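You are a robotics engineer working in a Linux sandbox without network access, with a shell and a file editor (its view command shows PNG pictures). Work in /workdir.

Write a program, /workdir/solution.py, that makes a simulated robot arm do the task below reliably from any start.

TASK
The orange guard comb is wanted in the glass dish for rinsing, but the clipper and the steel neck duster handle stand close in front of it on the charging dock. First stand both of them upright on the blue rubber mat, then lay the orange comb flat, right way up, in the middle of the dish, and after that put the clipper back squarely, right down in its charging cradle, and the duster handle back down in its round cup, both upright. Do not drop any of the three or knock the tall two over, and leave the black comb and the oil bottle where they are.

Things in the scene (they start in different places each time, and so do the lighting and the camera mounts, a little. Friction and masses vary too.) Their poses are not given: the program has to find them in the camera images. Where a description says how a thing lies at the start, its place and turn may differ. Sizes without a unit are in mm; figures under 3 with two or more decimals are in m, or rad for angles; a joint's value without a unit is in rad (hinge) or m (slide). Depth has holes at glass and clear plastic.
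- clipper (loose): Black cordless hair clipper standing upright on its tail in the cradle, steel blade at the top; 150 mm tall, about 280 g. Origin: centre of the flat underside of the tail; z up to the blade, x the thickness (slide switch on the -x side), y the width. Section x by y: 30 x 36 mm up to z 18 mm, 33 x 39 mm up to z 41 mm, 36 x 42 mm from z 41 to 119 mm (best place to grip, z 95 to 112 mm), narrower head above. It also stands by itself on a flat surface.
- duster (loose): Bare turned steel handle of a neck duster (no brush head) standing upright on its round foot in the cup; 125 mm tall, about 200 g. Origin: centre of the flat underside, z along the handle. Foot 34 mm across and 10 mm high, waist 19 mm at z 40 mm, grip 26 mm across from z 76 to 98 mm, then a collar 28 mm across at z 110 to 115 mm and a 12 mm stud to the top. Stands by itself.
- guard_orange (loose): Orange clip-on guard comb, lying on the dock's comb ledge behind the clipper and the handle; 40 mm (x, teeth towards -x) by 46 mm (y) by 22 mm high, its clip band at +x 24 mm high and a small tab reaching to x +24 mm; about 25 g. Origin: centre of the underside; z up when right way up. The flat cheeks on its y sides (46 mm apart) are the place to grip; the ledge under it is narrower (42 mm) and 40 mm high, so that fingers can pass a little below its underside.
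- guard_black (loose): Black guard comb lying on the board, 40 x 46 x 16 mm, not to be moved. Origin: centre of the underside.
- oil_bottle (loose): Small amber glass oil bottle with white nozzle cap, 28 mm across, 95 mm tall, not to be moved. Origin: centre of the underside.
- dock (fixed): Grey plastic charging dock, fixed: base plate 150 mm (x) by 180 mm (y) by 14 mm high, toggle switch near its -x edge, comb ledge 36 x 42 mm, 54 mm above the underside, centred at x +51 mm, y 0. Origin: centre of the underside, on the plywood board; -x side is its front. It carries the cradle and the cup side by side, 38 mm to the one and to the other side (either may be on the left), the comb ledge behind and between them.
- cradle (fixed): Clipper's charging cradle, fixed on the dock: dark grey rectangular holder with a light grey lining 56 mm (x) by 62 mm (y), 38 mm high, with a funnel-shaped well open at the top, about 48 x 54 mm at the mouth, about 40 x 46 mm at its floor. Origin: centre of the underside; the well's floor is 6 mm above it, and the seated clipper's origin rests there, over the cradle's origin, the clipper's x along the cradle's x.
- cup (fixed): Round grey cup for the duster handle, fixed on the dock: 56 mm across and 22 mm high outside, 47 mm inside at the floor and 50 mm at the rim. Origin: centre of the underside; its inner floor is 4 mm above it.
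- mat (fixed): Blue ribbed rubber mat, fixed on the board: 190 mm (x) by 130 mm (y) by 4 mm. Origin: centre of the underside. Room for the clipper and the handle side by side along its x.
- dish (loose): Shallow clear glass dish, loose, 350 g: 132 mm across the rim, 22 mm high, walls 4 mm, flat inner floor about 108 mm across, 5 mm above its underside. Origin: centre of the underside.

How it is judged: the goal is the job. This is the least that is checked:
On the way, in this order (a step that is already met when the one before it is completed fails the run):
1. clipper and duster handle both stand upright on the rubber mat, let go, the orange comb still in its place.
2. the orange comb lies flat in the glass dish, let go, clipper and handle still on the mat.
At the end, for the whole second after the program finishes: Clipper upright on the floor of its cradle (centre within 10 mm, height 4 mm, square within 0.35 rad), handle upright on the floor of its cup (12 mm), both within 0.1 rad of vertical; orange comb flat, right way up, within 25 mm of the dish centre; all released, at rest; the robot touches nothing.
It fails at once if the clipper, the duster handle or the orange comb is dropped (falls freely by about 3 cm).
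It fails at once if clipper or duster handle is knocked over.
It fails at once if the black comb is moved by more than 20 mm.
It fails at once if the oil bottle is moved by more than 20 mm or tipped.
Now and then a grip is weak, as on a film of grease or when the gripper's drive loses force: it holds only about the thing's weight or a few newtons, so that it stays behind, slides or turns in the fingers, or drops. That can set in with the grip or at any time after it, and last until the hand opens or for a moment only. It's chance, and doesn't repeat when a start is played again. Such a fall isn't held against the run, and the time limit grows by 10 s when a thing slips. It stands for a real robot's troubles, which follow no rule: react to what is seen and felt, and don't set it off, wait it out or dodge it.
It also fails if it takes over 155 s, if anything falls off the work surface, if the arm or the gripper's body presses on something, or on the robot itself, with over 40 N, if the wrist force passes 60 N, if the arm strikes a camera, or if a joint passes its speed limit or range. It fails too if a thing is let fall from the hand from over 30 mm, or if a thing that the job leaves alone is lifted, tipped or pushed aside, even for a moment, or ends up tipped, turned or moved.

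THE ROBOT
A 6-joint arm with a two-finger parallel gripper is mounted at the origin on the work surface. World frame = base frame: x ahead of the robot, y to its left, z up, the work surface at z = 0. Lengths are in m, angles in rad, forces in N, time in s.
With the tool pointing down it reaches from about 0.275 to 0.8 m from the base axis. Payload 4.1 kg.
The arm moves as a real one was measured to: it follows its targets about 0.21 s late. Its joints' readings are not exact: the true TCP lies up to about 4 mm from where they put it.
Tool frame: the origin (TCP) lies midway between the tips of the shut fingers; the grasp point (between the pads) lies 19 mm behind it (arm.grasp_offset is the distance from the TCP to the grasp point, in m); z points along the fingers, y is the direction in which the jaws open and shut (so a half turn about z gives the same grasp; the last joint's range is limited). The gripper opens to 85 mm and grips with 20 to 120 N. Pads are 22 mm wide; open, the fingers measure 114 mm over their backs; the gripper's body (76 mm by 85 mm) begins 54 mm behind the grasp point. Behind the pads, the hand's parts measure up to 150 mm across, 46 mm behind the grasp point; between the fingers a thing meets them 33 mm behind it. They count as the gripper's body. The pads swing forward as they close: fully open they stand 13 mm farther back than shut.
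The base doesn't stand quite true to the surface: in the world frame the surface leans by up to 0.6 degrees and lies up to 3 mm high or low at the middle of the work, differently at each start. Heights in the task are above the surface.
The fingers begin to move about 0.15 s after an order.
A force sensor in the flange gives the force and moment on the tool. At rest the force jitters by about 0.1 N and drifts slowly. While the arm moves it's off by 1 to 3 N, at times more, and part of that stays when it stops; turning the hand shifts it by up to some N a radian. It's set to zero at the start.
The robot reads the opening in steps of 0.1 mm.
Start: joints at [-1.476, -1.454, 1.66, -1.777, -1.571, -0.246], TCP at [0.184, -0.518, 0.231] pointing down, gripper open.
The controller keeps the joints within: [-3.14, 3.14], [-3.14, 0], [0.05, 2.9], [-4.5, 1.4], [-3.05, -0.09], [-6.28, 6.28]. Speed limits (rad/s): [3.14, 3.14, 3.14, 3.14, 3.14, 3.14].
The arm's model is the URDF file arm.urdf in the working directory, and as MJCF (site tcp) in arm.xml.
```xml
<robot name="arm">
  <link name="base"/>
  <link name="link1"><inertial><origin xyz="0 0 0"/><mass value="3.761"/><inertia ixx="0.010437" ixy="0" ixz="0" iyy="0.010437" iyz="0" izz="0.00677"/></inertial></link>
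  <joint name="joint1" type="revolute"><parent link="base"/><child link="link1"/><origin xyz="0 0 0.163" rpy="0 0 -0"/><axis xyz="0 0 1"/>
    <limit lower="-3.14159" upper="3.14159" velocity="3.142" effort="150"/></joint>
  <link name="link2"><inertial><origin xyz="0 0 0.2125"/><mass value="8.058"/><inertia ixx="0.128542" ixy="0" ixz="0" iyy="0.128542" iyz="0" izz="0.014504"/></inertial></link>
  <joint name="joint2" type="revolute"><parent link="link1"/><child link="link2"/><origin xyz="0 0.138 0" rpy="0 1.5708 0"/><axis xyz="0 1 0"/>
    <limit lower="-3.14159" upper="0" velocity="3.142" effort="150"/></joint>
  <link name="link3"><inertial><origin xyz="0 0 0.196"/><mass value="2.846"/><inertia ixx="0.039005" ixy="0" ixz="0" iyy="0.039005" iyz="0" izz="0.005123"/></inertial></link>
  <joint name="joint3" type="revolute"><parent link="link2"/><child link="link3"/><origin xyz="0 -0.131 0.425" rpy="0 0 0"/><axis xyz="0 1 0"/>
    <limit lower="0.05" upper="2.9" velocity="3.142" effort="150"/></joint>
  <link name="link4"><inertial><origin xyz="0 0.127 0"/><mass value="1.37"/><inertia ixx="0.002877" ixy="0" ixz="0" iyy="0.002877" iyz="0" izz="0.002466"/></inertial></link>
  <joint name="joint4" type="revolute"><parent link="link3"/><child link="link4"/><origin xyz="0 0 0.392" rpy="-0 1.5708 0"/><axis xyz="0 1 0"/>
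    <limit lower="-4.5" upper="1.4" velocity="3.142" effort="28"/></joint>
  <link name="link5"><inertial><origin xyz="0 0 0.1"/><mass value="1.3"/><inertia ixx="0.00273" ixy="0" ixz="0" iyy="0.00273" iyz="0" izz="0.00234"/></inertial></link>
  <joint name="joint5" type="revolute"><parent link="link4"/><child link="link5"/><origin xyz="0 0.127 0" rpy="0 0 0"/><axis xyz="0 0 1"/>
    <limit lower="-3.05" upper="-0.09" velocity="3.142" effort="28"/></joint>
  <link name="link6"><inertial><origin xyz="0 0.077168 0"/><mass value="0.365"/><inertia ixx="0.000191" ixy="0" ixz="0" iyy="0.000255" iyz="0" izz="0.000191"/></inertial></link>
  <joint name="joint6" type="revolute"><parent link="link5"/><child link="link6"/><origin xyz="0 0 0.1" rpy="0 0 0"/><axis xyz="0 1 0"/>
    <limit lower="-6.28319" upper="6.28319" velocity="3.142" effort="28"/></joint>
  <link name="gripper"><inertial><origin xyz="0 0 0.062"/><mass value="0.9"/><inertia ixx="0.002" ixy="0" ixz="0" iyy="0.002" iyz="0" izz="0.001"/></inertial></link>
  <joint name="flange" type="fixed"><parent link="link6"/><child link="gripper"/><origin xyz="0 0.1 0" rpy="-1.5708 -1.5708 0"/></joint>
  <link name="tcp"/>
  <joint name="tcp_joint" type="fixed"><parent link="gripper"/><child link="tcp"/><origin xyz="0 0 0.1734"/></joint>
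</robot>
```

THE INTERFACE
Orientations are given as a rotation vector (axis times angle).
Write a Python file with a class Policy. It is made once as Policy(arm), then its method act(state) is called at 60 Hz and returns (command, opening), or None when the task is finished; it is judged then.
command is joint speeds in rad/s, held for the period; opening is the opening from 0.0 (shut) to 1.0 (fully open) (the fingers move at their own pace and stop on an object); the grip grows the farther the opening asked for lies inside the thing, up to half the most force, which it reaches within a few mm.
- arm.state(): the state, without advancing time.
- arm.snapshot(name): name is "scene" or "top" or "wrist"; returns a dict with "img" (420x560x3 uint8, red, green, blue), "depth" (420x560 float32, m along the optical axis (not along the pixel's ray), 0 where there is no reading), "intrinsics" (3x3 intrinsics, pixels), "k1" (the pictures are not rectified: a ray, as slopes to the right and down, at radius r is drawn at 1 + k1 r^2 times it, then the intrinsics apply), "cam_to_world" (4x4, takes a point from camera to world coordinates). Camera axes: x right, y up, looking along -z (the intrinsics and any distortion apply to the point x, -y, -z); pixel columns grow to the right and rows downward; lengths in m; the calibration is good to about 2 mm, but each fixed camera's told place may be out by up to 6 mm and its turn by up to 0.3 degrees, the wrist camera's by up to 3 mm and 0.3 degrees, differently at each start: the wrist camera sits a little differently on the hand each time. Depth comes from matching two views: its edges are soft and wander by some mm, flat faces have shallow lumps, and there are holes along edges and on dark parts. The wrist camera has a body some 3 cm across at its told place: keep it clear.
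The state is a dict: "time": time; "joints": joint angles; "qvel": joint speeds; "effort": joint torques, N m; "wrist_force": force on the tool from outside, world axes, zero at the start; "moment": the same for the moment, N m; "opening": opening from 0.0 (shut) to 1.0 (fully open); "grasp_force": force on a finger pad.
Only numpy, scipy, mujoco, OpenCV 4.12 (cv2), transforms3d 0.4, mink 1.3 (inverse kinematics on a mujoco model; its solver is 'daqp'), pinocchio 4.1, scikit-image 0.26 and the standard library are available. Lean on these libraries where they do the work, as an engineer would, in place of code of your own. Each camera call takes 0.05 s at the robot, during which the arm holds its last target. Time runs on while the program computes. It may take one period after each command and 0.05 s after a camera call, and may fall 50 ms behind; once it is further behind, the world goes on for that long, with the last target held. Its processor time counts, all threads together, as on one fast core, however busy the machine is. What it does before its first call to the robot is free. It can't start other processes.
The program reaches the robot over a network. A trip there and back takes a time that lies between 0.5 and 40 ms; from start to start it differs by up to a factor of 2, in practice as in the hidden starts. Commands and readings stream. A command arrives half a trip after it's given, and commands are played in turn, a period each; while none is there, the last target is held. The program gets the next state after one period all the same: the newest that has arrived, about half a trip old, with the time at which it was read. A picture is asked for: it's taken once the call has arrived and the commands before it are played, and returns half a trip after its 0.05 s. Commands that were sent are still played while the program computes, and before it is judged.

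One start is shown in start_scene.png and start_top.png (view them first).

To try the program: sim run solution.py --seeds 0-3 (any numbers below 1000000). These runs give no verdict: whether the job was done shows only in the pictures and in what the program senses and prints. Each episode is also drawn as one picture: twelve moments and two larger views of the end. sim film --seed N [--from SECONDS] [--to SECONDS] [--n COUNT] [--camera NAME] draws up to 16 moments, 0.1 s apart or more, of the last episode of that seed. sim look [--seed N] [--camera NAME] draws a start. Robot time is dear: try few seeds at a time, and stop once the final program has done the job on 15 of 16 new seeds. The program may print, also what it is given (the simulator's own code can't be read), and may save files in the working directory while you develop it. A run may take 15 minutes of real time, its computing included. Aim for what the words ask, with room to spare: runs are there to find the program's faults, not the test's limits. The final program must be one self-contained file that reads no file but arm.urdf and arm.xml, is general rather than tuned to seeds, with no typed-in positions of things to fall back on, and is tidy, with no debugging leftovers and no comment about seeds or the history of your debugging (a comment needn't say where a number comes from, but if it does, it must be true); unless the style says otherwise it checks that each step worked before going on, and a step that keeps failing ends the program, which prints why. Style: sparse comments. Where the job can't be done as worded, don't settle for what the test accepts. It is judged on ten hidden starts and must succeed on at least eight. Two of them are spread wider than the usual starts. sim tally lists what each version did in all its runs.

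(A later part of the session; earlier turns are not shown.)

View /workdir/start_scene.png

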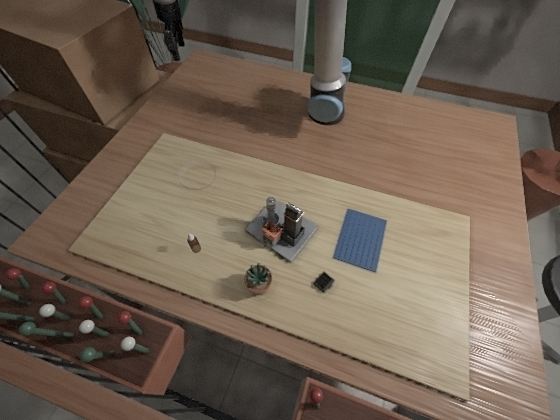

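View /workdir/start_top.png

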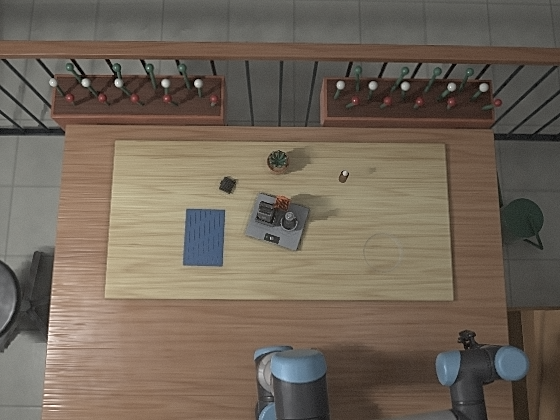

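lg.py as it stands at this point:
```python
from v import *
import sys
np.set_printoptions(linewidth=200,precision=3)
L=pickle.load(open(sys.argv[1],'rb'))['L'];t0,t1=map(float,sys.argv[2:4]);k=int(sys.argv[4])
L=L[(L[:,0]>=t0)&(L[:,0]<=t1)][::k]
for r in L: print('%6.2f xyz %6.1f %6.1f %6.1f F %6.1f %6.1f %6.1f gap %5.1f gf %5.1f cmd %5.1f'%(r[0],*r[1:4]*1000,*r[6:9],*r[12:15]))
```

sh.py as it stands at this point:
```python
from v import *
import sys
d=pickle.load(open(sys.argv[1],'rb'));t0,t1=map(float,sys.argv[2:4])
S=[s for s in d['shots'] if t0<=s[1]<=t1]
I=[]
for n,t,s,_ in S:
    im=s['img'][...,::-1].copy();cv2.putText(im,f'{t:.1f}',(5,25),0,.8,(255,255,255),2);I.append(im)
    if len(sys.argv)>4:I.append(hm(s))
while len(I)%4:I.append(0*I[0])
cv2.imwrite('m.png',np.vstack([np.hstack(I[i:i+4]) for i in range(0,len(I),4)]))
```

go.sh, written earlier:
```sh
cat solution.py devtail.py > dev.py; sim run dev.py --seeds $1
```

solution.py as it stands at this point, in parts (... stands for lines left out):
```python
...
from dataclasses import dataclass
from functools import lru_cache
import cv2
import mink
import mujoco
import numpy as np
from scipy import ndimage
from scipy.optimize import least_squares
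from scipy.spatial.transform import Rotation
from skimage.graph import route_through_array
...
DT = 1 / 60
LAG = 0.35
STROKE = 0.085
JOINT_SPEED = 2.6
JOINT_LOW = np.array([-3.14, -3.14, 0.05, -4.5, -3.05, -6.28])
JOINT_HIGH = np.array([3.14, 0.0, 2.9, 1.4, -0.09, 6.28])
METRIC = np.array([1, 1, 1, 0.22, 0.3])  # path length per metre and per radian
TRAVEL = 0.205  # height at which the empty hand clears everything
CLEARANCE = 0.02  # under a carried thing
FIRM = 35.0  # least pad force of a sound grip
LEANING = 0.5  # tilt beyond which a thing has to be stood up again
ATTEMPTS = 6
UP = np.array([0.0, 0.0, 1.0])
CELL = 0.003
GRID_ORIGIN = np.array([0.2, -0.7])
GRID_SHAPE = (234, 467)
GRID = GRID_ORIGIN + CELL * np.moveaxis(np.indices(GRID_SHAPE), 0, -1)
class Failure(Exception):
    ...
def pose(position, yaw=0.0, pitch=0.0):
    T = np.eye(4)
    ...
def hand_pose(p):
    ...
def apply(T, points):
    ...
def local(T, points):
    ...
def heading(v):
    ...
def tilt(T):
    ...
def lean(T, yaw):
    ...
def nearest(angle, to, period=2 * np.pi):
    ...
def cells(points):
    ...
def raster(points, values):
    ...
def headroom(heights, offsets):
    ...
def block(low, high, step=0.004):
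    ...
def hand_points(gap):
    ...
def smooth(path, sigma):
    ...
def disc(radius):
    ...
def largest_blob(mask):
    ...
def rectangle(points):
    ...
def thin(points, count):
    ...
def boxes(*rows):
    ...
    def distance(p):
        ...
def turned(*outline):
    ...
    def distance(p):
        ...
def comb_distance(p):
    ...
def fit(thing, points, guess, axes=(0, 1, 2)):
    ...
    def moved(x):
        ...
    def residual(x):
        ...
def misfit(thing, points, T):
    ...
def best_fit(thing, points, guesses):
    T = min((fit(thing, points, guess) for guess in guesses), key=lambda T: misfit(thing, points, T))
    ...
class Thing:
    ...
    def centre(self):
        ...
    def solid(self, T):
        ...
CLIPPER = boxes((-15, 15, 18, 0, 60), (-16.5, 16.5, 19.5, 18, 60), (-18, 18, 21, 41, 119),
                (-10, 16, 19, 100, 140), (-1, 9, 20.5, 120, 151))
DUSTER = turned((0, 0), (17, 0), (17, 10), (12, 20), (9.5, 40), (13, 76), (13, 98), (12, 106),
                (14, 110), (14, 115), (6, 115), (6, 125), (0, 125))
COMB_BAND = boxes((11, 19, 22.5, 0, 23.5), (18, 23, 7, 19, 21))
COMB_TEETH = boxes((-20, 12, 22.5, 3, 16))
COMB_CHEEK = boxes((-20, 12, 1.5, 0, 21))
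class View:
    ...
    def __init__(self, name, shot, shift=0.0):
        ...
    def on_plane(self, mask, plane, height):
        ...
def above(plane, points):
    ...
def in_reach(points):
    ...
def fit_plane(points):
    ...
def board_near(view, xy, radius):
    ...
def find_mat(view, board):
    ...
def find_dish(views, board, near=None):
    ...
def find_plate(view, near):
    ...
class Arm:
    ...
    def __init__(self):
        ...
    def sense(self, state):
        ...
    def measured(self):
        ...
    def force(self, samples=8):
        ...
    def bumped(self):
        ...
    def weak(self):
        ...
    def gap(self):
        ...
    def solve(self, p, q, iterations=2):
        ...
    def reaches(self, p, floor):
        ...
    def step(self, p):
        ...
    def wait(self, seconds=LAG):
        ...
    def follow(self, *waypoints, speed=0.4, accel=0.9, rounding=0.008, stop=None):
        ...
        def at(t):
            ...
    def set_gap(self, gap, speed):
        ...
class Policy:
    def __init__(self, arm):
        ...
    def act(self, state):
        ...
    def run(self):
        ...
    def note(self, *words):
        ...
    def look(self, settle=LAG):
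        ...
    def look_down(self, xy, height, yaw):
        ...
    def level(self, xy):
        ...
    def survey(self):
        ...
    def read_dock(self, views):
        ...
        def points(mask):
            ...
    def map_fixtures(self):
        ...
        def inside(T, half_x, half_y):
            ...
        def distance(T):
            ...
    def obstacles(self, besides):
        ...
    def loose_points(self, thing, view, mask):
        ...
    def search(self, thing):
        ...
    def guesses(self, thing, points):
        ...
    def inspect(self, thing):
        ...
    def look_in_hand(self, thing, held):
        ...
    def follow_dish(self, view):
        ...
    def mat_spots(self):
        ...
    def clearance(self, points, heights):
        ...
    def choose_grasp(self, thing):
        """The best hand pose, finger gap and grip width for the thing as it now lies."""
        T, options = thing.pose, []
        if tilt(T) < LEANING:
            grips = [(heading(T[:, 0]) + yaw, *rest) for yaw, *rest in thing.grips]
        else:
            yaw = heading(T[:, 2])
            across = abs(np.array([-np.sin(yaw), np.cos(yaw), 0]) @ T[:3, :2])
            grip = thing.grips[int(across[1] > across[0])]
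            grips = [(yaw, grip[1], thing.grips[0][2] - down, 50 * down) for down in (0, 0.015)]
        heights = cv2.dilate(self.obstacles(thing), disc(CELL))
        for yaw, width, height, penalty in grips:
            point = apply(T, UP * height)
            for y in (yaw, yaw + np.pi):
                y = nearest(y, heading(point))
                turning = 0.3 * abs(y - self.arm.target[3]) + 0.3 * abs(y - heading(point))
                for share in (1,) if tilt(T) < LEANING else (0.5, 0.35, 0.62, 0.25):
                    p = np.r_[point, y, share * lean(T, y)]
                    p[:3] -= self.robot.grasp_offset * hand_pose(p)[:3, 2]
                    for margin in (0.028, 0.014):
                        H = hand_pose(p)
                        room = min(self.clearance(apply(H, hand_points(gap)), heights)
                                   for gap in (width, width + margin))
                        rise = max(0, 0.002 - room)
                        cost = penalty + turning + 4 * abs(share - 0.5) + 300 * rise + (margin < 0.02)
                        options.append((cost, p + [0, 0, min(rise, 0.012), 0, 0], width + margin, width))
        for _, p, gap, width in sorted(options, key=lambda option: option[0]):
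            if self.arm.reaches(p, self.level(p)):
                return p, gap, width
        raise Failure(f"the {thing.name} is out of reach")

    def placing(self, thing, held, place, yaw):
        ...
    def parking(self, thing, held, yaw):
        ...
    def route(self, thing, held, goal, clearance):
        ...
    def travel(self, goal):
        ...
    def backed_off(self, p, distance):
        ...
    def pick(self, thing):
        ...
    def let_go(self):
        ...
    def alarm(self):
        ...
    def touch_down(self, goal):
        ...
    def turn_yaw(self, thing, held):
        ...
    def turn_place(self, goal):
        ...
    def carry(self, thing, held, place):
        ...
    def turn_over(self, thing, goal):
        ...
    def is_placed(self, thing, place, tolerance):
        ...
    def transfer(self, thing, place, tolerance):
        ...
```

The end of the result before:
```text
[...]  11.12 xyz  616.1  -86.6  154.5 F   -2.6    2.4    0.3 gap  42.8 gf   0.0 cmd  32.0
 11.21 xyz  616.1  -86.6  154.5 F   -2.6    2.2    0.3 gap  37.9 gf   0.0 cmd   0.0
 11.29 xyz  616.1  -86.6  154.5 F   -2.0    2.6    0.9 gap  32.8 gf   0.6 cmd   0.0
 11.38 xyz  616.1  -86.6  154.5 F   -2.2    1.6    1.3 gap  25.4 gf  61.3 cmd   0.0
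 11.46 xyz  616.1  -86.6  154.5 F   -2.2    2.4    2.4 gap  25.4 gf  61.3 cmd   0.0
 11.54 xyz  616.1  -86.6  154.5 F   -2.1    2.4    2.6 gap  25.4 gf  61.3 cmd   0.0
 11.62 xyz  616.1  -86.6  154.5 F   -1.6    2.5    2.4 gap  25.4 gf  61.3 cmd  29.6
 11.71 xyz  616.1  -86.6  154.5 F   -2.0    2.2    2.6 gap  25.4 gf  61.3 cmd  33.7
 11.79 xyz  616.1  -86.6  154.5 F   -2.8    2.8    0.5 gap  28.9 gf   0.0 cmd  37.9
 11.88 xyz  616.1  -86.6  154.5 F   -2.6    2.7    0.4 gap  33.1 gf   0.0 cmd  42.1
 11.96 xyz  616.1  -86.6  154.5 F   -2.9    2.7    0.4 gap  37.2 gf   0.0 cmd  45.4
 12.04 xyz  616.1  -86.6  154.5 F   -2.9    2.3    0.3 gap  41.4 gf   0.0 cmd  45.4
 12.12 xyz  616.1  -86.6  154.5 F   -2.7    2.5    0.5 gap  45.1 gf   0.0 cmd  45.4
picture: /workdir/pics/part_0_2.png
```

```bash
cd /workdir; sed -i 's/p\[:3\] -= self.robot.grasp_offset/p[:3] += self.robot.grasp_offset/' solution.py; time sh go.sh 2-4
```

```text
seed 2: ran (78.13 s)
  peaks (forces smoothed over 0.04 s; joint_speed as a share of its limit): {'wrist_N': 10.15, 'joint_speed': 0.64}
  printed:
       7.6 shift [ 0.0023 -0.0015  0.    ] dock [ 0.6241 -0.0479  0.0082] 2.8574187844713705 mat [0.5449 0.3632] [0.546  0.3657 0.0153] dish [ 0.4993 -0.4119  0.0108] [-0.0007  0.0072  0.009 ]
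         fit clipper 3302 0.16 0.0
       9.2 check clipper [-0.2268  0.4234  0.0135] 0.0 3.138
      12.0 gripped 0.03494754098360656 60.04152059555054 [-0.1189  0.1448  2.5352]
         fit clipper 4778 0.12 0.0
      13.4 leg True slid 0.0005 0.03494754098360656 59.9542236328125
         fit clipper 7326 0.12 0.0
      17.9 leg True slid 0.0006 0.03494754098360656 59.9616676568985
      19.9 touch 0.0003977424128269874 6.559617575756349
         fit clipper 5738 0.16 0.0
      21.7 check clipper [ 0.0008 -0.      0.0005] 0.0 -3.124
      21.7 the clipper is in place
         fit duster handle 2168 0.13 0.0
      23.6 check duster handle [-0.1259  0.3477  0.0112] 0.0 3.093
      26.4 gripped 0.024225000000000003 58.73457211204624 [0.0115 0.0584 2.8185]
         fit duster handle 3403 0.1 0.0
      27.4 leg True slid 0.0007 0.024225000000000003 58.847187457678274
         fit duster handle 10276 0.1 0.0
      30.7 leg True slid 0.0008 0.024225000000000003 58.857452673194075
      32.7 touch -0.0004070981242313976 4.32107304251036
         fit duster handle 2526 0.14 0.0
      34.5 check duster handle [-0.0003  0.0002 -0.0004] 0.0 3.093
      34.5 the duster handle is in place
         fit orange comb 2400 0.07 0.0
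      36.4 check orange comb [0.173  0.3488 0.052 ] 0.0 -0.284
      39.3 gripped 0.044611065573770495 61.38072967529297 [0.2936 0.0467 2.7492]
         fit orange comb 8382 0.13 0.0
      40.1 leg True slid 0.0025 0.044611065573770495 61.08442425727844
         fit orange comb 8628 0.12 0.0
      44.0 leg True slid 0.0024 0.044611065573770495 61.09511733055115
      46.2 touch 0.000782253814053651 3.059188184484594
         fit orange comb 1898 0.07 0.0
      48.4 dish moved [ 0.0007 -0.0001]
      48.4 check orange comb [-0.0005  0.0013  0.0003] 0.0 -0.267
      48.4 the orange comb is in place
         fit clipper 5556 0.18 0.0
      51.1 check clipper [-0.2486  0.4106 -0.0125] 0.0 0.068
      53.9 gripped 0.035079918032786886 59.71451282501221 [-0.429   0.0296  2.5482]
         fit clipper 4815 0.12 0.0
      54.7 leg True slid 0.0007 0.035079918032786886 59.66239035129547
         fit clipper 7122 0.12 0.0
      59.0 leg True slid 0.0007 0.035079918032786886 59.67569053173065
      61.5 touch 0.0005061022117835157 5.476562559060884
         fit clipper 6760 0.17 0.0
      63.2 check clipper [-0.0021 -0.0002  0.0004] 0.0 0.002
      63.2 the clipper is in place
         fit duster handle 2554 0.14 0.0
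      65.1 check duster handle [-0.1426  0.339  -0.0112] 0.0 0.0
      68.0 gripped 0.024225000000000003 58.75160618028687 [-0.0869 -0.2218  2.3265]
         fit duster handle 10197 0.11 0.0
      68.8 leg True slid 0.0008 0.024225000000000003 58.84390104374688
         fit duster handle 10218 0.1 0.0
      72.1 leg True slid 0.0008 0.024225000000000003 58.85229386658466
      74.3 touch 0.00029529110646281387 5.256889921150958
         fit duster handle 2262 0.14 0.0
      76.8 check duster handle [ 0.0012 -0.0006  0.0002] 0.0 0.0
      76.8 the duster handle is in place
    Done.
    LOG d/r_1799216535.89.pk
seed 3: ran (75.28 s)
  peaks (forces smoothed over 0.04 s; joint_speed as a share of its limit): {'wrist_N': 13.68, 'joint_speed': 0.72}
  printed:
       7.1 shift [-0.0001  0.0001  0.    ] dock [0.483  0.0618 0.0069] 3.19545887748001 mat [ 0.4735 -0.3149] [ 0.4733 -0.3149  0.0101] dish [0.4433 0.2979 0.0125] [0.0083 0.0025 0.0029]
         fit clipper 3146 0.16 0.0
       8.6 check clipper [ 0.1326 -0.3308  0.0178] 0.0 -2.802
      11.3 gripped 0.03494754098360656 59.52949583530426 [-0.1071  0.8184  3.6939]
         fit clipper 4512 0.12 0.0
      12.7 leg True slid 0.0019 0.03494754098360656 59.79783117771149
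         fit clipper 6639 0.12 0.0
      16.0 leg True slid 0.0021 0.03494754098360656 59.80705797672272
      17.9 touch 0.001160711915690782 6.550043341743693
         fit clipper 5602 0.17 0.0
      19.7 check clipper [0.0023 0.0007 0.0012] 0.0 -2.823
      19.7 the clipper is in place
         fit duster handle 2229 0.14 0.0
      21.6 check duster handle [ 0.0516 -0.403   0.0152] 0.0 -2.808
      24.4 gripped 0.024225000000000003 58.69946353392152 [-1.1954 -0.0868  3.6101]
         fit duster handle 3347 0.11 0.0
      25.4 leg True slid 0.0006 0.024092622950819674 58.84220790951417
         fit duster handle 10069 0.11 0.0
      29.3 leg True slid 0.0004 0.024092622950819674 58.8482052257109
      31.3 touch -0.0004869981421615627 5.698651751030237
         fit duster handle 2547 0.15 0.0
      33.8 check duster handle [ 0.0005 -0.0006 -0.0007] 0.0 -2.808
      33.8 the duster handle is in place
         fit orange comb 2943 0.06 0.0
      35.5 check orange comb [ 0.0905 -0.2353  0.0496] 0.0 0.089
      38.6 gripped 0.044611065573770495 61.94859981536865 [-0.3962  0.0312  3.876 ]
         fit orange comb 8559 0.14 0.0
      39.4 leg True slid 0.0007 0.044611065573770495 61.466535329818726
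         fit orange comb 8533 0.13 0.0
      42.1 leg True slid 0.0008 0.044611065573770495 61.45944356918335
      44.2 touch 0.0012792769416860895 3.7022404313880073
         fit orange comb 2391 0.07 0.0
      46.4 dish moved [-0.0003 -0.0004]
      46.4 check orange comb [ 0.0005 -0.0009  0.0003] 0.0 0.069
      46.4 the orange comb is in place
         fit clipper 5661 0.17 0.0
      48.9 check clipper [ 0.0119 -0.3538 -0.0156] 0.0 -0.023
      51.7 gripped 0.03494754098360656 59.88401234149933 [0.1737 0.5865 2.654 ]
         fit clipper 5294 0.12 0.0
      52.5 leg True slid 0.0009 0.03494754098360656 59.90021288394928
         fit clipper 7561 0.12 0.0
      55.7 leg True slid 0.0012 0.03494754098360656 59.906914830207825
      58.2 touch 0.0009054301078038618 7.886228387270194
         fit clipper 6889 0.16 0.0
      60.0 check clipper [0.0017 0.0002 0.001 ] 0.0 -0.002
      60.0 the clipper is in place
         fit duster handle 2507 0.15 0.0
      61.6 check duster handle [-0.0845 -0.3951 -0.0155] 0.0 -0.0
      64.5 gripped 0.024225000000000003 58.62470218180533 [-0.1915  0.3551  3.4089]
         fit duster handle 10007 0.1 0.0
      65.3 leg True slid 0.0006 0.024092622950819674 58.83798491448488
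         fit duster handle 9975 0.1 0.0
      69.2 leg True slid 0.0005 0.024092622950819674 58.84600213579688
      71.4 touch 0.00035685418210003317 4.870343422881053
         fit duster handle 2180 0.14 0.0
      73.9 check duster handle [0.001  0.0001 0.0003] 0.0 -0.0
      73.9 the duster handle is in place
    Done.
    LOG d/r_1799216527.83.pk
seed 4: ran (83.18 s, 0.06 s of it while the program computed)
  peaks (forces smoothed over 0.04 s; joint_speed as a share of its limit): {'wrist_N': 12.94, 'joint_speed': 0.69}
  printed:
       7.2 shift [ 0.0006 -0.0002  0.    ] dock [0.5933 0.0782 0.0096] 2.8485673691143285 mat [0.481  0.3033] [0.4813 0.3037 0.0141] dish [ 0.4522 -0.3398  0.0164] [-0.0079 -0.0016  0.0144]
         fit clipper 2995 0.17 0.0
       8.9 check clipper [-0.1825  0.2509  0.0167] 0.0 2.986
      11.7 gripped 0.035079918032786886 59.78498876094818 [-0.3122  0.4942  3.4761]
         fit clipper 4378 0.13 0.0
      13.1 leg True slid 0.001 0.035079918032786886 59.79538321495056
         fit clipper 6594 0.13 0.0
      16.5 leg True slid 0.0004 0.035079918032786886 59.7993278503418
      18.4 touch 0.0012617494681099323 6.911050994347239
         fit clipper 5337 0.18 0.0
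      20.2 check clipper [-0.001   0.0008  0.0013] 0.0 2.996
      20.2 the clipper is in place
         fit duster handle 2195 0.14 0.0
      21.9 check duster handle [-0.0929  0.1815  0.0137] 0.0 2.935
      24.7 gripped 0.02435737704918033 58.64901425833523 [-0.6193  0.6332  2.2428]
         fit duster handle 4786 0.13 0.0
      26.1 leg True slid 0.0002 0.02435737704918033 58.88045802144916
         fit duster handle 9685 0.13 0.0
      28.5 leg True slid 0.0003 0.02435737704918033 58.885550546474406
      30.4 touch -0.00020914309538473674 5.736431835710897
         fit duster handle 2505 0.15 0.0
      32.3 check duster handle [ 0.0008  0.0008 -0.0003] 0.0 2.935
      32.3 the duster handle is in place
         fit orange comb 2501 0.07 0.0
      33.8 check orange comb [0.1916 0.4039 0.0476] 0.0 -0.291
      36.8 gripped 0.044743442622950824 61.13665223121643 [-0.1003  0.0327  2.888 ]
         fit orange comb 8708 0.13 0.0
      37.6 leg True slid 0.0037 0.044743442622950824 61.107927560806274
         fit orange comb 7000 0.13 0.0
      38.3 leg False slid 0.0186 0.045670081967213116 2.9885842243675143
      38.3 the orange comb is slipping, setting it down
      39.8 touch -0.0019134397341706022 0.2583787760419975
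         fit orange comb 2517 0.07 0.0
      41.7 check orange comb [0.1915 0.4044 0.0476] 0.0 -0.286
      44.7 gripped 0.044743442622950824 61.09220266342163 [0.1455 0.2107 2.9772]
         fit orange comb 8709 0.13 0.0
      45.5 leg True slid 0.0023 0.044743442622950824 61.10860347747803
         fit orange comb 9149 0.13 0.0
      49.7 leg True slid 0.0009 0.044743442622950824 61.11490488052368
      51.8 touch 0.0027709697272745963 3.1823417298598233
         fit orange comb 2053 0.07 0.0
      54.0 dish moved [0.0003 0.0004]
      54.0 check orange comb [-0.0009  0.0009  0.0004] 0.0 -0.304
      54.0 the orange comb is in place
         fit clipper 5279 0.17 0.0
      56.4 check clipper [-0.2278  0.2103 -0.0143] 0.0 0.081
      59.3 gripped 0.035609426229508204 14.596895724534988 [-0.2704  0.6631  0.7764]
      59.3 weak grip on the clipper, gripping again
      60.7 gripped 0.035079918032786886 59.80531454086304 [-0.7498  0.1774  3.3027]
         fit clipper 4403 0.13 0.0
      61.5 leg True slid 0.0019 0.035079918032786886 59.920050501823425
         fit clipper 6433 0.12 0.0
      62.5 leg False slid 0.0042 0.034815163934426234 66.48813843727112
         fit clipper 6424 0.12 0.0
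      65.5 leg True slid 0.0039 0.034815163934426234 66.49123191833496
      67.9 touch 0.0015606660788788224 5.935730151171624
         fit clipper 6413 0.17 0.0
      69.6 check clipper [-0.0006 -0.0003  0.0013] 0.0 0.009
      69.6 the clipper is in place
         fit duster handle 2432 0.15 0.0
      71.1 check duster handle [-0.1261  0.1559 -0.0137] 0.0 -0.0
      74.0 gripped 0.02435737704918033 58.63237127714166 [-0.8557  0.1335  2.3312]
         fit duster handle 9797 0.12 0.0
      74.8 leg True slid 0.0007 0.02435737704918033 58.8760668162157
         fit duster handle 9762 0.12 0.0
      77.1 leg True slid 0.0006 0.02435737704918033 58.88000732136167
      79.3 touch 0.00025782630333802403 5.703775904569452
         fit duster handle 2226 0.15 0.0
      81.8 check duster handle [-0.0004 -0.0005  0.0003] 0.0 -0.0
      81.8 the duster handle is in place
    Done.
    LOG d/r_1799216592.17.pk
seed 2 drawn, picture: /workdir/pics/film_13_2.png
seed 3 drawn, picture: /workdir/pics/film_13_3.png
seed 4 drawn, picture: /workdir/pics/film_13_4.png
3 run

real	5m28.895s
user	0m0.070s
sys	0m0.045s
```

View /workdir/pics/film_13_4.png

```bash
cd /workdir; python lg.py d/r_1799216592.17.pk 37.5 38.5 2;python lg.py d/r_1799216592.17.pk 61.8 62.6 2; python sh.py d/r_1799216592.17.pk 36 63
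```

View /workdir/m.png

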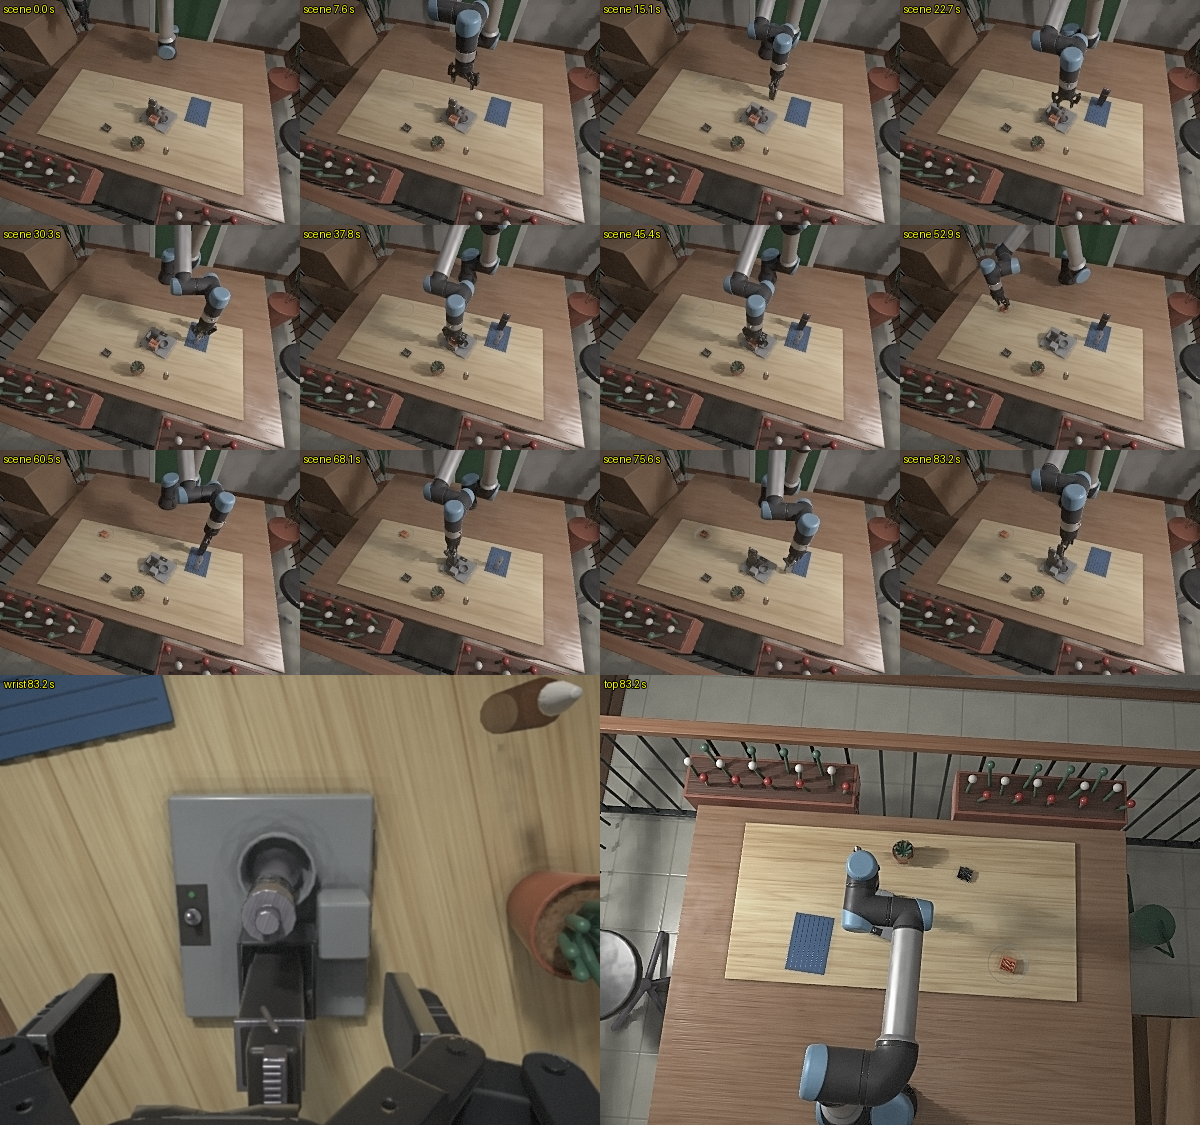

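```text
 37.50 xyz  643.8   64.1   82.5 F    3.9   -2.0   -0.6 gap  44.7 gf  61.1 cmd   0.0
 37.53 xyz  643.8   64.1   82.5 F    3.7   -1.6   -0.4 gap  44.7 gf  61.1 cmd   0.0
 37.57 xyz  643.8   64.1   82.5 F    3.5   -1.6   -0.9 gap  44.7 gf  61.1 cmd   0.0
 37.67 xyz  643.8   63.5   82.5 F    3.6   -1.7   -1.2 gap  44.7 gf  61.1 cmd   0.0
 37.70 xyz  643.8   62.9   82.4 F    3.6   -1.4   -0.7 gap  44.7 gf  61.1 cmd   0.0
 37.73 xyz  643.8   61.5   82.4 F    3.7   -1.2   -0.5 gap  44.7 gf  61.1 cmd   0.0
 37.77 xyz  643.8   59.6   82.3 F    4.2   -1.5   -0.7 gap  44.7 gf  61.1 cmd   0.0
 37.80 xyz  643.8   57.1   82.3 F    3.6   -1.3   -0.6 gap  44.7 gf  61.1 cmd   0.0
 37.83 xyz  643.9   54.1   82.2 F    3.4   -1.3   -0.3 gap  44.7 gf  61.3 cmd   0.0
 37.87 xyz  643.9   50.4   82.2 F    3.4   -1.6   -1.0 gap  44.7 gf  61.3 cmd   0.0
 37.90 xyz  643.9   53.2   82.2 F    3.0   -1.6   -1.1 gap  45.5 gf  20.1 cmd   0.0
 37.93 xyz  643.8   57.5   82.3 F    3.3   -1.3   -0.7 gap  45.7 gf   5.4 cmd   0.0
 37.97 xyz  643.8   59.4   82.3 F    3.6   -1.7   -1.0 gap  45.7 gf   3.8 cmd   0.0
 38.00 xyz  643.8   59.4   82.3 F    3.4   -2.4   -0.7 gap  45.7 gf   3.3 cmd   0.0
 38.03 xyz  643.8   59.4   82.3 F    3.4   -1.9   -0.8 gap  45.7 gf   3.1 cmd   0.0
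 38.07 xyz  643.8   59.4   82.3 F    3.7   -2.0   -0.5 gap  45.7 gf   3.0 cmd   0.0
 38.10 xyz  643.8   59.4   82.3 F    3.6   -1.7    0.3 gap  45.7 gf   2.8 cmd   0.0
 38.13 xyz  643.8   59.4   82.3 F    3.4   -2.1   -0.2 gap  45.7 gf   2.4 cmd   0.0
 38.17 xyz  643.8   59.4   82.3 F    3.1   -1.6   -0.3 gap  45.7 gf   1.8 cmd   0.0
 38.20 xyz  643.8   59.4   82.3 F    3.6   -1.8    0.1 gap  45.7 gf   1.4 cmd   0.0
 38.23 xyz  643.8   59.4   82.3 F    3.6   -2.0    0.2 gap  45.7 gf   1.6 cmd   0.0
 38.27 xyz  643.8   59.4   82.3 F    3.5   -2.1    0.1 gap  45.7 gf   2.3 cmd   0.0
 38.30 xyz  643.8   59.4   82.3 F    3.4   -2.3   -0.0 gap  45.7 gf   2.8 cmd   0.0
 38.33 xyz  643.8   59.6   82.3 F    3.6   -2.2   -0.1 gap  45.7 gf   3.0 cmd   0.0
 38.49 xyz  643.9   60.0   82.3 F    3.4   -2.1    0.2 gap  45.7 gf   3.1 cmd   0.0
 61.81 xyz  430.5  294.1  122.8 F    8.4    3.2   -3.0 gap  35.1 gf  59.9 cmd   0.0
 61.84 xyz  430.6  290.0  122.8 F    8.2    3.2   -3.1 gap  35.1 gf  59.9 cmd   0.0
 61.88 xyz  430.8  285.3  122.8 F    8.1    3.8   -2.9 gap  35.1 gf  59.9 cmd   0.0
 61.91 xyz  430.9  280.1  122.8 F    8.6    3.6   -2.4 gap  35.1 gf  59.9 cmd   0.0
 61.94 xyz  430.9  274.5  122.8 F    8.1    3.6   -2.9 gap  35.1 gf  59.9 cmd   0.0
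 61.98 xyz  431.0  268.9  122.8 F    7.3    3.1   -1.9 gap  35.1 gf  59.9 cmd   0.0
 62.01 xyz  431.0  267.5  122.8 F    6.0    3.8   -3.0 gap  35.5 gf  31.9 cmd   0.0
 62.04 xyz  430.9  274.2  122.8 F    6.8    4.0   -3.5 gap  35.6 gf  19.1 cmd   0.0
 62.08 xyz  430.9  280.9  122.8 F    8.3    4.1   -6.2 gap  34.8 gf  67.4 cmd   0.0
 62.11 xyz  430.8  282.2  122.8 F    8.7    1.8   -2.7 gap  34.8 gf  66.5 cmd   0.0
 62.14 xyz  430.8  282.2  122.8 F    8.8    0.8   -2.8 gap  34.8 gf  66.5 cmd   0.0
 62.17 xyz  430.8  282.2  122.8 F    7.9    1.2   -2.8 gap  34.8 gf  66.5 cmd   0.0
 62.21 xyz  430.8  282.2  122.8 F    8.0    1.9   -2.3 gap  34.8 gf  66.5 cmd   0.0
 62.24 xyz  430.8  282.2  122.8 F    7.7    2.1   -2.5 gap  34.8 gf  66.5 cmd   0.0
 62.27 xyz  430.8  282.2  122.8 F    7.8    2.3   -2.6 gap  34.8 gf  66.5 cmd   0.0
 62.31 xyz  430.8  282.2  122.8 F    7.9    2.4   -2.9 gap  34.8 gf  66.5 cmd   0.0
 62.34 xyz  430.8  282.2  122.8 F    8.4    2.4   -2.5 gap  34.8 gf  66.5 cmd   0.0
 62.38 xyz  430.8  282.2  122.8 F    7.9    2.3   -2.5 gap  34.8 gf  66.5 cmd   0.0
 62.41 xyz  430.8  282.2  122.8 F    7.7    2.5   -2.4 gap  34.8 gf  66.5 cmd   0.0
 62.44 xyz  430.8  282.2  122.8 F    7.9    2.4   -2.7 gap  34.8 gf  66.5 cmd   0.0
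 62.53 xyz  430.8  282.0  123.2 F    8.1    2.7   -2.8 gap  34.8 gf  66.5 cmd   0.0
 62.57 xyz  430.8  281.5  123.7 F    8.1    2.5   -2.5 gap  34.8 gf  66.5 cmd   0.0
 62.60 xyz  430.8  280.5  124.6 F    8.2    2.6   -2.4 gap  34.8 gf  66.5 cmd   0.0
```

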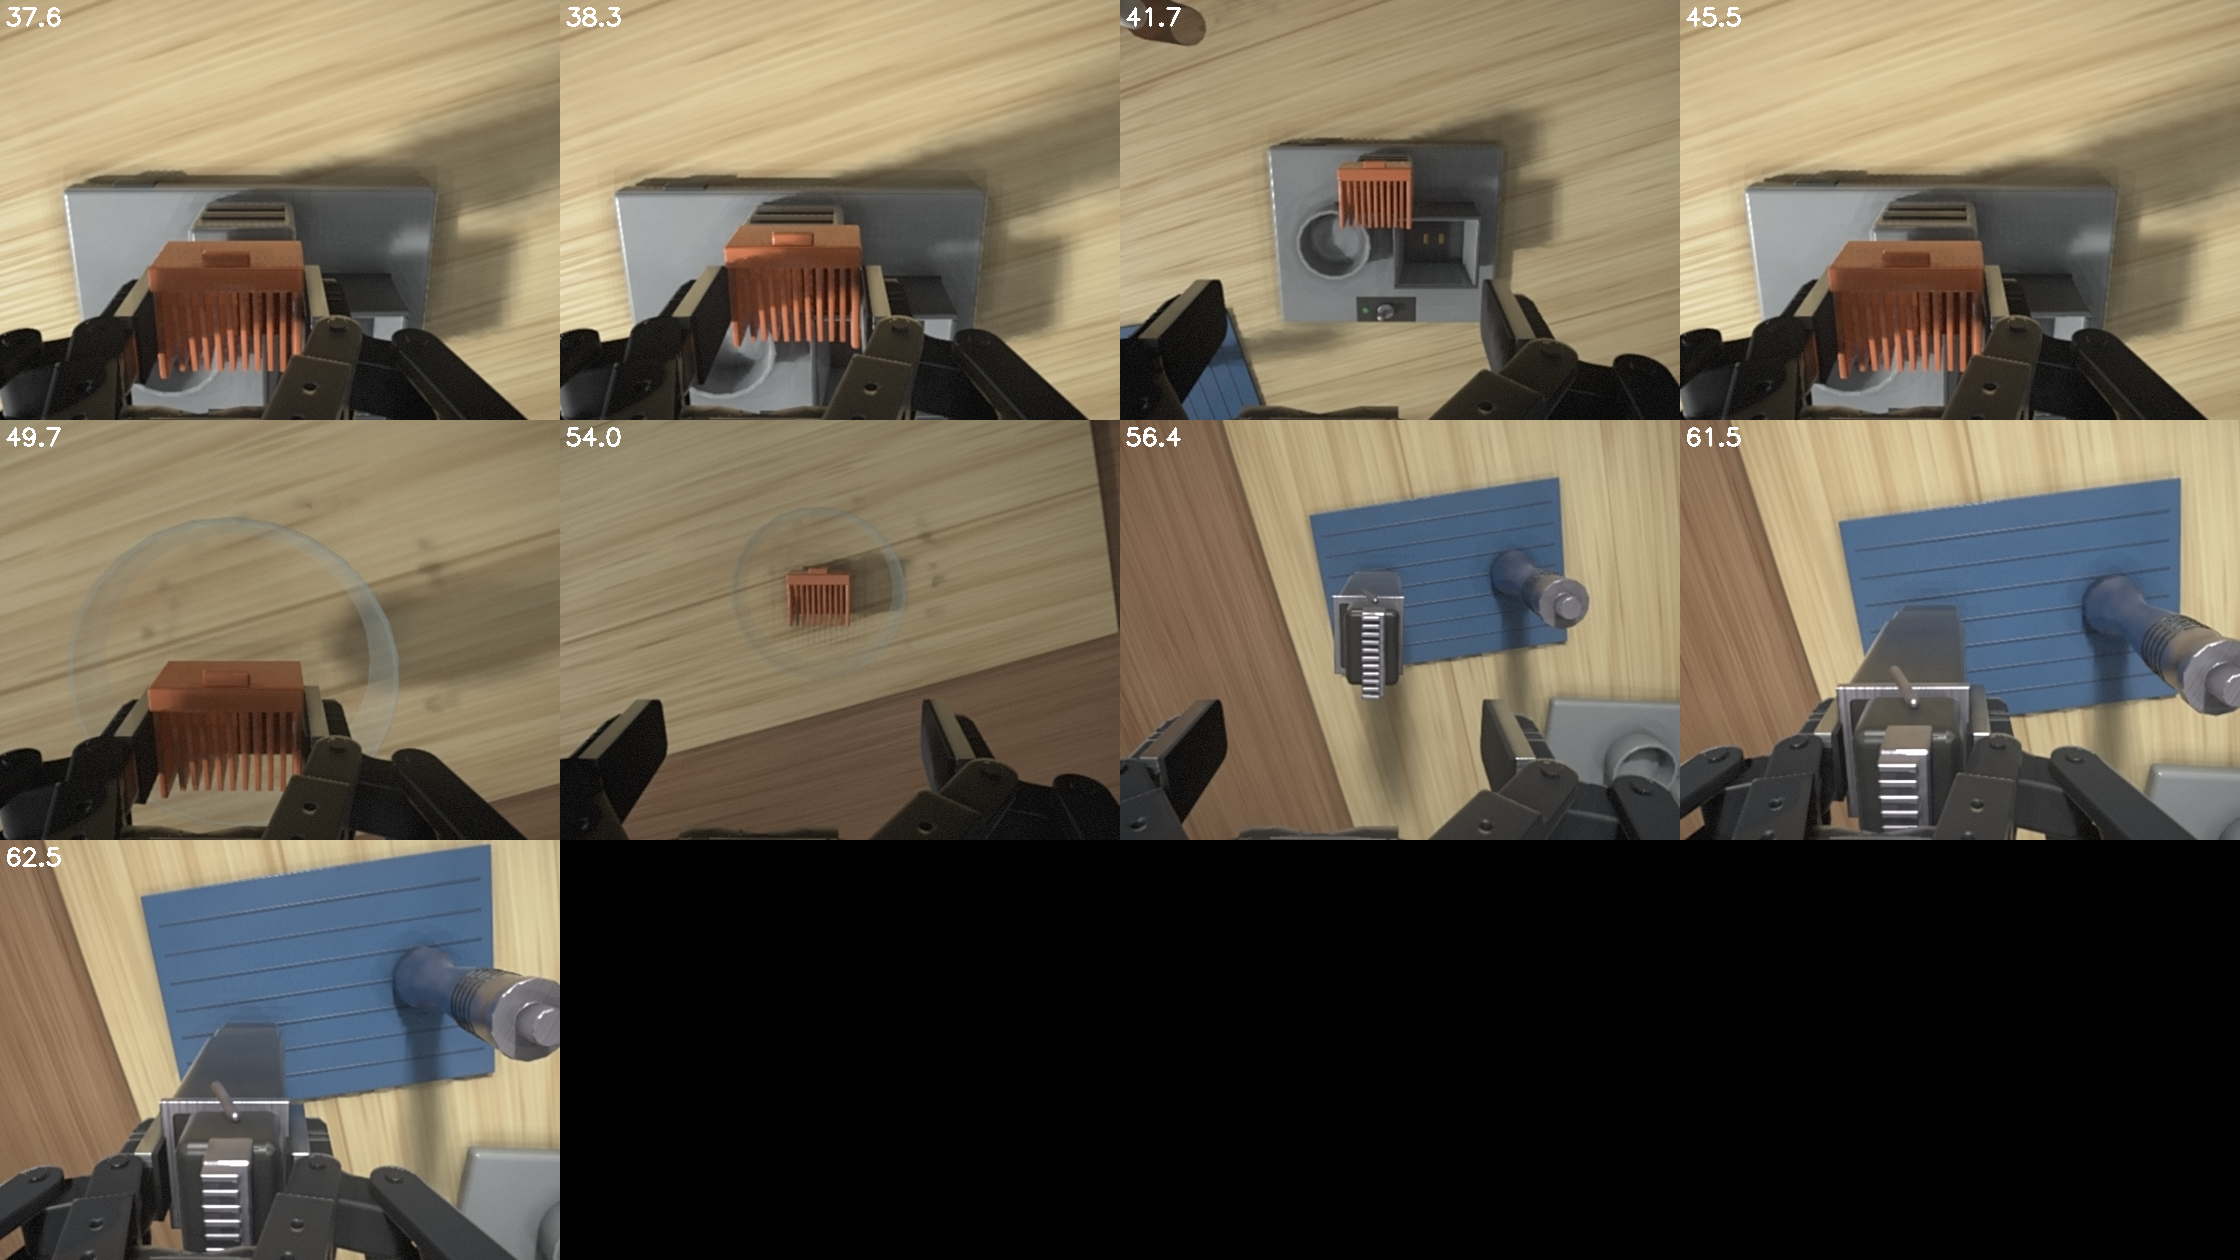

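```bash
cd /workdir; cat > inject.py <<'E'

_Q=Policy
class Policy(_Q):
    def __init__(s,a):
        super().__init__(a); s.todo=dict(PLAN); s.cur=None; s.until=-1
    def carry(s,thing,held,place):
        s.cur=(thing.name,s.arm.target.copy()); yield from super().carry(thing,held,place); s.cur=None
    def act(s,st):
        r=super().act(st)
        if r is None: return r
        if s.cur and s.cur[0] in s.todo and np.linalg.norm((s.arm.target-s.cur[1])[:2])>s.todo[s.cur[0]]:
            print('INJECT',s.cur[0],st['time']); del s.todo[s.cur[0]]; s.until=st['time']+.3
        return (r[0],1.0) if st['time']<s.until else r
E
cat > gi.sh <<'E'
(cat solution.py devtail.py; echo "PLAN=$2"; cat inject.py) > dev_$1.py; sim run dev_$1.py --seeds $1
E
sh gi.sh 5 "{'clipper':.15,'orange comb':.035}" > o5 & sh gi.sh 6 "{'duster handle':.07,'orange comb':.05}" > o6; wait; cat o5 o6
```

```text
seed 5: ran (101.2 s, 0.28 s of it while the program computed)
  peaks (forces smoothed over 0.04 s; joint_speed as a share of its limit): {'wrist_N': 14.74, 'joint_speed': 0.69}
  printed:
       7.2 shift [-0.0023 -0.0017  0.    ] dock [0.5671 0.0522 0.0087] 2.9886357940148276 mat [ 0.4909 -0.2518] [ 0.4896 -0.2492  0.0103] dish [0.5326 0.3457 0.0165] [-0.0032  0.0089  0.0101]
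         fit clipper 3136 0.17 0.0
       8.8 check clipper [0.2156 0.3107 0.0189] 0.0 -0.411
      11.6 gripped 0.035079918032786886 59.37303900718689 [-0.7695  0.1558  3.2771]
         fit clipper 6500 0.11 0.0
      13.0 leg True slid 0.0013 0.035079918032786886 59.505831599235535
    INJECT clipper 14.675
         fit clipper 5451 0.16 0.0
      15.3 leg False slid 0.0217 0.06380573770491804 0.0
      15.3 the clipper is slipping, setting it down
         fit clipper 6905 0.16 0.0
      16.2 leg False slid 0.0219 0.034020901639344264 60.840275287628174
      16.2 the clipper is slipping, setting it down
      17.3 touch -0.00011853787069178445 0.20069357579575575
         fit clipper 2379 0.18 0.0
      19.1 check clipper [ 0.0581  0.311  -0.0015] 0.0 -0.372
      22.0 gripped 0.035212295081967215 58.351120948791504 [-1.7331  0.1542  5.9132]
         fit clipper 6751 0.12 0.0
      22.6 leg False slid 0.0004 0.035212295081967215 59.268447160720825
         fit clipper 6774 0.12 0.0
      25.6 leg True slid 0.0011 0.035212295081967215 59.275310039520264
      27.6 touch -0.0002535101517881777 9.025456160891936
         fit clipper 5359 0.17 0.0
      29.4 check clipper [-0.001   0.0005 -0.0001] 0.0 -0.407
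      29.4 the clipper is in place
         fit duster handle 2207 0.14 0.0
      31.1 check duster handle [0.0787 0.2417 0.0155] 0.0 -0.375
      33.9 gripped 0.024225000000000003 58.637719004814244 [-0.6288 -0.0056  3.2417]
         fit duster handle 4922 0.11 0.0
      35.3 leg True slid 0.0007 0.024225000000000003 58.84904121567274
         fit duster handle 10000 0.11 0.0
      37.9 leg True slid 0.0008 0.024225000000000003 58.858532017806056
      39.9 touch -0.0008616529954137558 5.981725822534427
         fit duster handle 2355 0.14 0.0
      42.5 check duster handle [ 0.0003 -0.0003 -0.0005] 0.0 -0.375
      42.5 the duster handle is in place
         fit orange comb 2910 0.07 0.0
      44.0 check orange comb [ 0.0841 -0.3011  0.0462] 0.0 -0.104
      47.1 gripped 0.044611065573770495 61.29867196083069 [ 0.1194 -0.3332  3.3557]
         fit orange comb 8164 0.14 0.0
      47.9 leg True slid 0.0035 0.044611065573770495 61.08590841293335
    INJECT orange comb 48.325
      48.9 the orange comb slipped out
      50.9 searching for the orange comb
         fit orange comb 1032 0.01 0.0
         fit orange comb 1579 0.09 1.177
         fit orange comb 1722 0.09 1.218
      54.0 check orange comb [ 0.1677 -0.2461  0.018 ] 1.218 2.57
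      57.8 gripped 0.03931598360655738 60.08826099336147 [0.2644 0.552  2.575 ]
         fit orange comb 6261 0.09 0.0
      61.7 leg True slid 0.0058 0.03931598360655738 59.87702518701553
         fit orange comb 6017 0.08 0.0
      62.8 leg True slid 0.0062 0.03931598360655738 59.877653270959854
      65.7 touch 0.004128103356965562 2.911254234378624
         fit orange comb 3032 0.09 0.0
      69.0 check orange comb [ 0.2013 -0.2479  0.001 ] 0.0 2.575
      72.3 gripped 0.038124590163934435 59.854395389556885 [-0.8487 -0.6331  4.723 ]
         fit orange comb 6393 0.02 0.0
      73.0 leg True slid 0.004 0.038124590163934435 59.83671247959137
         fit orange comb 6489 0.01 0.0
      76.2 leg True slid 0.0042 0.038124590163934435 59.84417974948883
      77.5 touch 0.007688954652869652 0.4095118107250675
         fit orange comb 2454 0.11 0.0
      80.8 dish moved [-0.0011 -0.0002]
      80.8 check orange comb [ 0.0056 -0.0012  0.0072] 0.0 2.681
      84.2 gripped 0.04434631147540984 59.322801288217306 [-0.5755 -0.3781  5.3667]
      85.2 touch 0.007643863467117328 -2.1060087182268195
         fit orange comb 2408 0.12 0.0
      87.4 dish moved [0. 0.]
      87.4 check orange comb [-0.0009  0.0004  0.0071] 0.0 2.636
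      90.7 gripped 0.04421393442622951 61.23238205909729 [0.3385 0.3253 4.0487]
      91.5 touch 0.00740730934286582 -1.0968049199495127
         fit orange comb 2466 0.12 0.0
      93.6 dish moved [0. 0.]
      93.6 check orange comb [ 0.0001 -0.0007  0.007 ] 0.0 2.68
      96.9 gripped 0.04434631147540984 59.45151921972865 [-0.4623 -0.3645  5.4472]
      97.7 touch 0.007459474896169736 -1.3338218306730374
         fit orange comb 2392 0.12 0.0
      99.8 dish moved [0. 0.]
      99.8 check orange comb [-0.0008 -0.0001  0.0067] 0.0 2.642
    Stopped: the orange comb is still not in place after 6 attempts.
    LOG d/r_1799216948.01.pk
seed 5 drawn, picture: /workdir/pics/film_14_5.png
1 run
seed 6: ran (108.18 s, 0.34 s of it while the program computed)
  peaks (forces smoothed over 0.04 s; joint_speed as a share of its limit): {'wrist_N': 14.5, 'joint_speed': 0.68}
  printed:
       7.4 shift [ 0.0005 -0.0011  0.    ] dock [0.6319 0.097  0.014 ] 3.0600907363276075 mat [0.5117 0.3711] [0.5114 0.3723 0.0195] dish [ 0.5313 -0.2772  0.0193] [-0.0082  0.0016  0.0191]
         fit clipper 3139 0.17 0.0
       8.9 check clipper [-0.2317  0.2029  0.0154] 0.0 -3.03
      11.7 gripped 0.03494754098360656 59.57576394081116 [-0.2699  0.5313  3.3689]
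         fit clipper 4532 0.12 0.0
      13.1 leg True slid 0.0004 0.03494754098360656 59.650567173957825
         fit clipper 6759 0.12 0.0
      16.2 leg True slid 0.0021 0.03494754098360656 59.654881954193115
      18.2 touch 0.00114531751755656 6.3834779785487274
         fit clipper 5389 0.16 0.0
      20.0 check clipper [0.0022 0.0004 0.0012] 0.0 -3.052
      20.0 the clipper is in place
         fit duster handle 2157 0.15 0.0
      21.8 check duster handle [-0.1311  0.2779  0.0124] 0.0 -3.009
      24.6 gripped 0.024092622950819674 58.88198162367189 [-0.3487  0.0821  1.8877]
         fit duster handle 4993 0.13 0.0
      25.6 leg True slid 0.0005 0.024092622950819674 58.8483833310238
    INJECT duster handle 26.3583
         fit duster handle 1865 0.49 1.107
      27.0 leg False slid 0.0005 0.047258606557377056 0.0
      27.0 the duster handle is slipping, setting it down
      27.7 the duster handle slipped out
         fit duster handle 584 0.5 1.046
      29.5 searching for the duster handle
         fit duster handle 3136 0.23 1.59
         fit duster handle 4824 0.18 1.586
      31.7 check duster handle [-0.0301  0.3093  0.0115] 1.586 -3.006
      36.0 gripped 0.023298360655737708 58.594796787947416 [-1.0691  0.4748  1.89  ]
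         fit duster handle 4085 0.12 0.0
      40.8 leg True slid 0.0004 0.023298360655737708 58.80216730758548
      44.6 touch 0.0007523810165350475 7.434684818694139
         fit duster handle 2461 0.15 0.0
      47.6 check duster handle [ 0.0326  0.3153 -0.0045] 0.0 0.122
      50.5 gripped 0.024225000000000003 58.72476802735633 [-0.6844 -0.1216  3.0884]
         fit duster handle 10108 0.13 0.0
      51.4 leg True slid 0.0005 0.024225000000000003 58.854163378310886
         fit duster handle 10218 0.13 0.0
      54.1 leg True slid 0.0005 0.024225000000000003 58.85614263473428
      56.1 touch -0.0004982050618258238 5.163896462075526
         fit duster handle 2546 0.14 0.0
      58.0 check duster handle [ 0.0001 -0.0001 -0.0004] 0.0 0.122
      58.0 the duster handle is in place
         fit orange comb 2461 0.07 0.0
      59.5 check orange comb [0.1515 0.3707 0.0488] 0.0 -0.053
      62.6 gripped 0.04447868852459017 61.80323839187622 [-0.0013 -0.284   2.9313]
         fit orange comb 7985 0.13 0.0
      63.4 leg True slid 0.0007 0.04447868852459017 61.528977155685425
    INJECT orange comb 63.8917
      64.5 the orange comb slipped out
      66.5 searching for the orange comb
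         fit orange comb 1573 0.09 0.0
         fit orange comb 2318 0.08 0.0
      68.5 check orange comb [0.148  0.2956 0.0088] 0.0 -0.165
      71.4 gripped 0.0436844262295082 60.86378216743469 [-0.4805  0.5551  4.5737]
         fit orange comb 6420 0.11 0.0
      72.4 leg True slid 0.0033 0.0436844262295082 60.97394585609436
         fit orange comb 6953 0.12 0.0
      75.7 leg True slid 0.0038 0.0436844262295082 60.97869157791138
      77.9 touch 0.0006717621009588379 3.9558997658551176
         fit orange comb 2044 0.07 0.0
      80.0 dish moved [ 0.0002 -0.0004]
      80.0 check orange comb [-0.0002  0.0022  0.0001] 0.0 -0.171
      80.0 the orange comb is in place
         fit clipper 5229 0.17 0.0
      82.5 check clipper [-0.201   0.2334 -0.0133] 0.0 -0.04
      85.3 gripped 0.03494754098360656 60.01960515975952 [-0.5293  0.0075  2.4395]
         fit clipper 4526 0.12 0.0
      86.1 leg True slid 0.0018 0.03494754098360656 59.85738158226013
         fit clipper 6800 0.12 0.0
      89.0 leg True slid 0.002 0.03494754098360656 59.86492931842804
      91.4 touch 0.0010495140657303254 4.048265416837078
         fit clipper 6264 0.17 0.0
      93.2 check clipper [-0.0028 -0.0002  0.001 ] 0.0 0.01
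      93.2 the clipper is in place
         fit duster handle 2557 0.15 0.0
      94.6 check duster handle [-0.095   0.295  -0.0128] 0.0 3.131
      97.5 gripped 0.024092622950819674 58.97280520897766 [-0.4776  0.2325  2.1513]
         fit duster handle 9988 0.11 0.0
      98.3 leg True slid 0.0002 0.024092622950819674 58.81590808627891
         fit duster handle 10306 0.12 0.0
     102.1 leg True slid 0.0002 0.02462213114754099 36.84664078524804
     104.3 touch 1.858638497717613e-05 1.460748333565999
         fit duster handle 2222 0.14 0.0
     106.8 check duster handle [ 0.0007 -0.0008  0.    ] 0.0 3.13
     106.8 the duster handle is in place
    Done.
    LOG d/r_1799217039.39.pk
seed 6 drawn, picture: /workdir/pics/film_15_6.png
1 run
```

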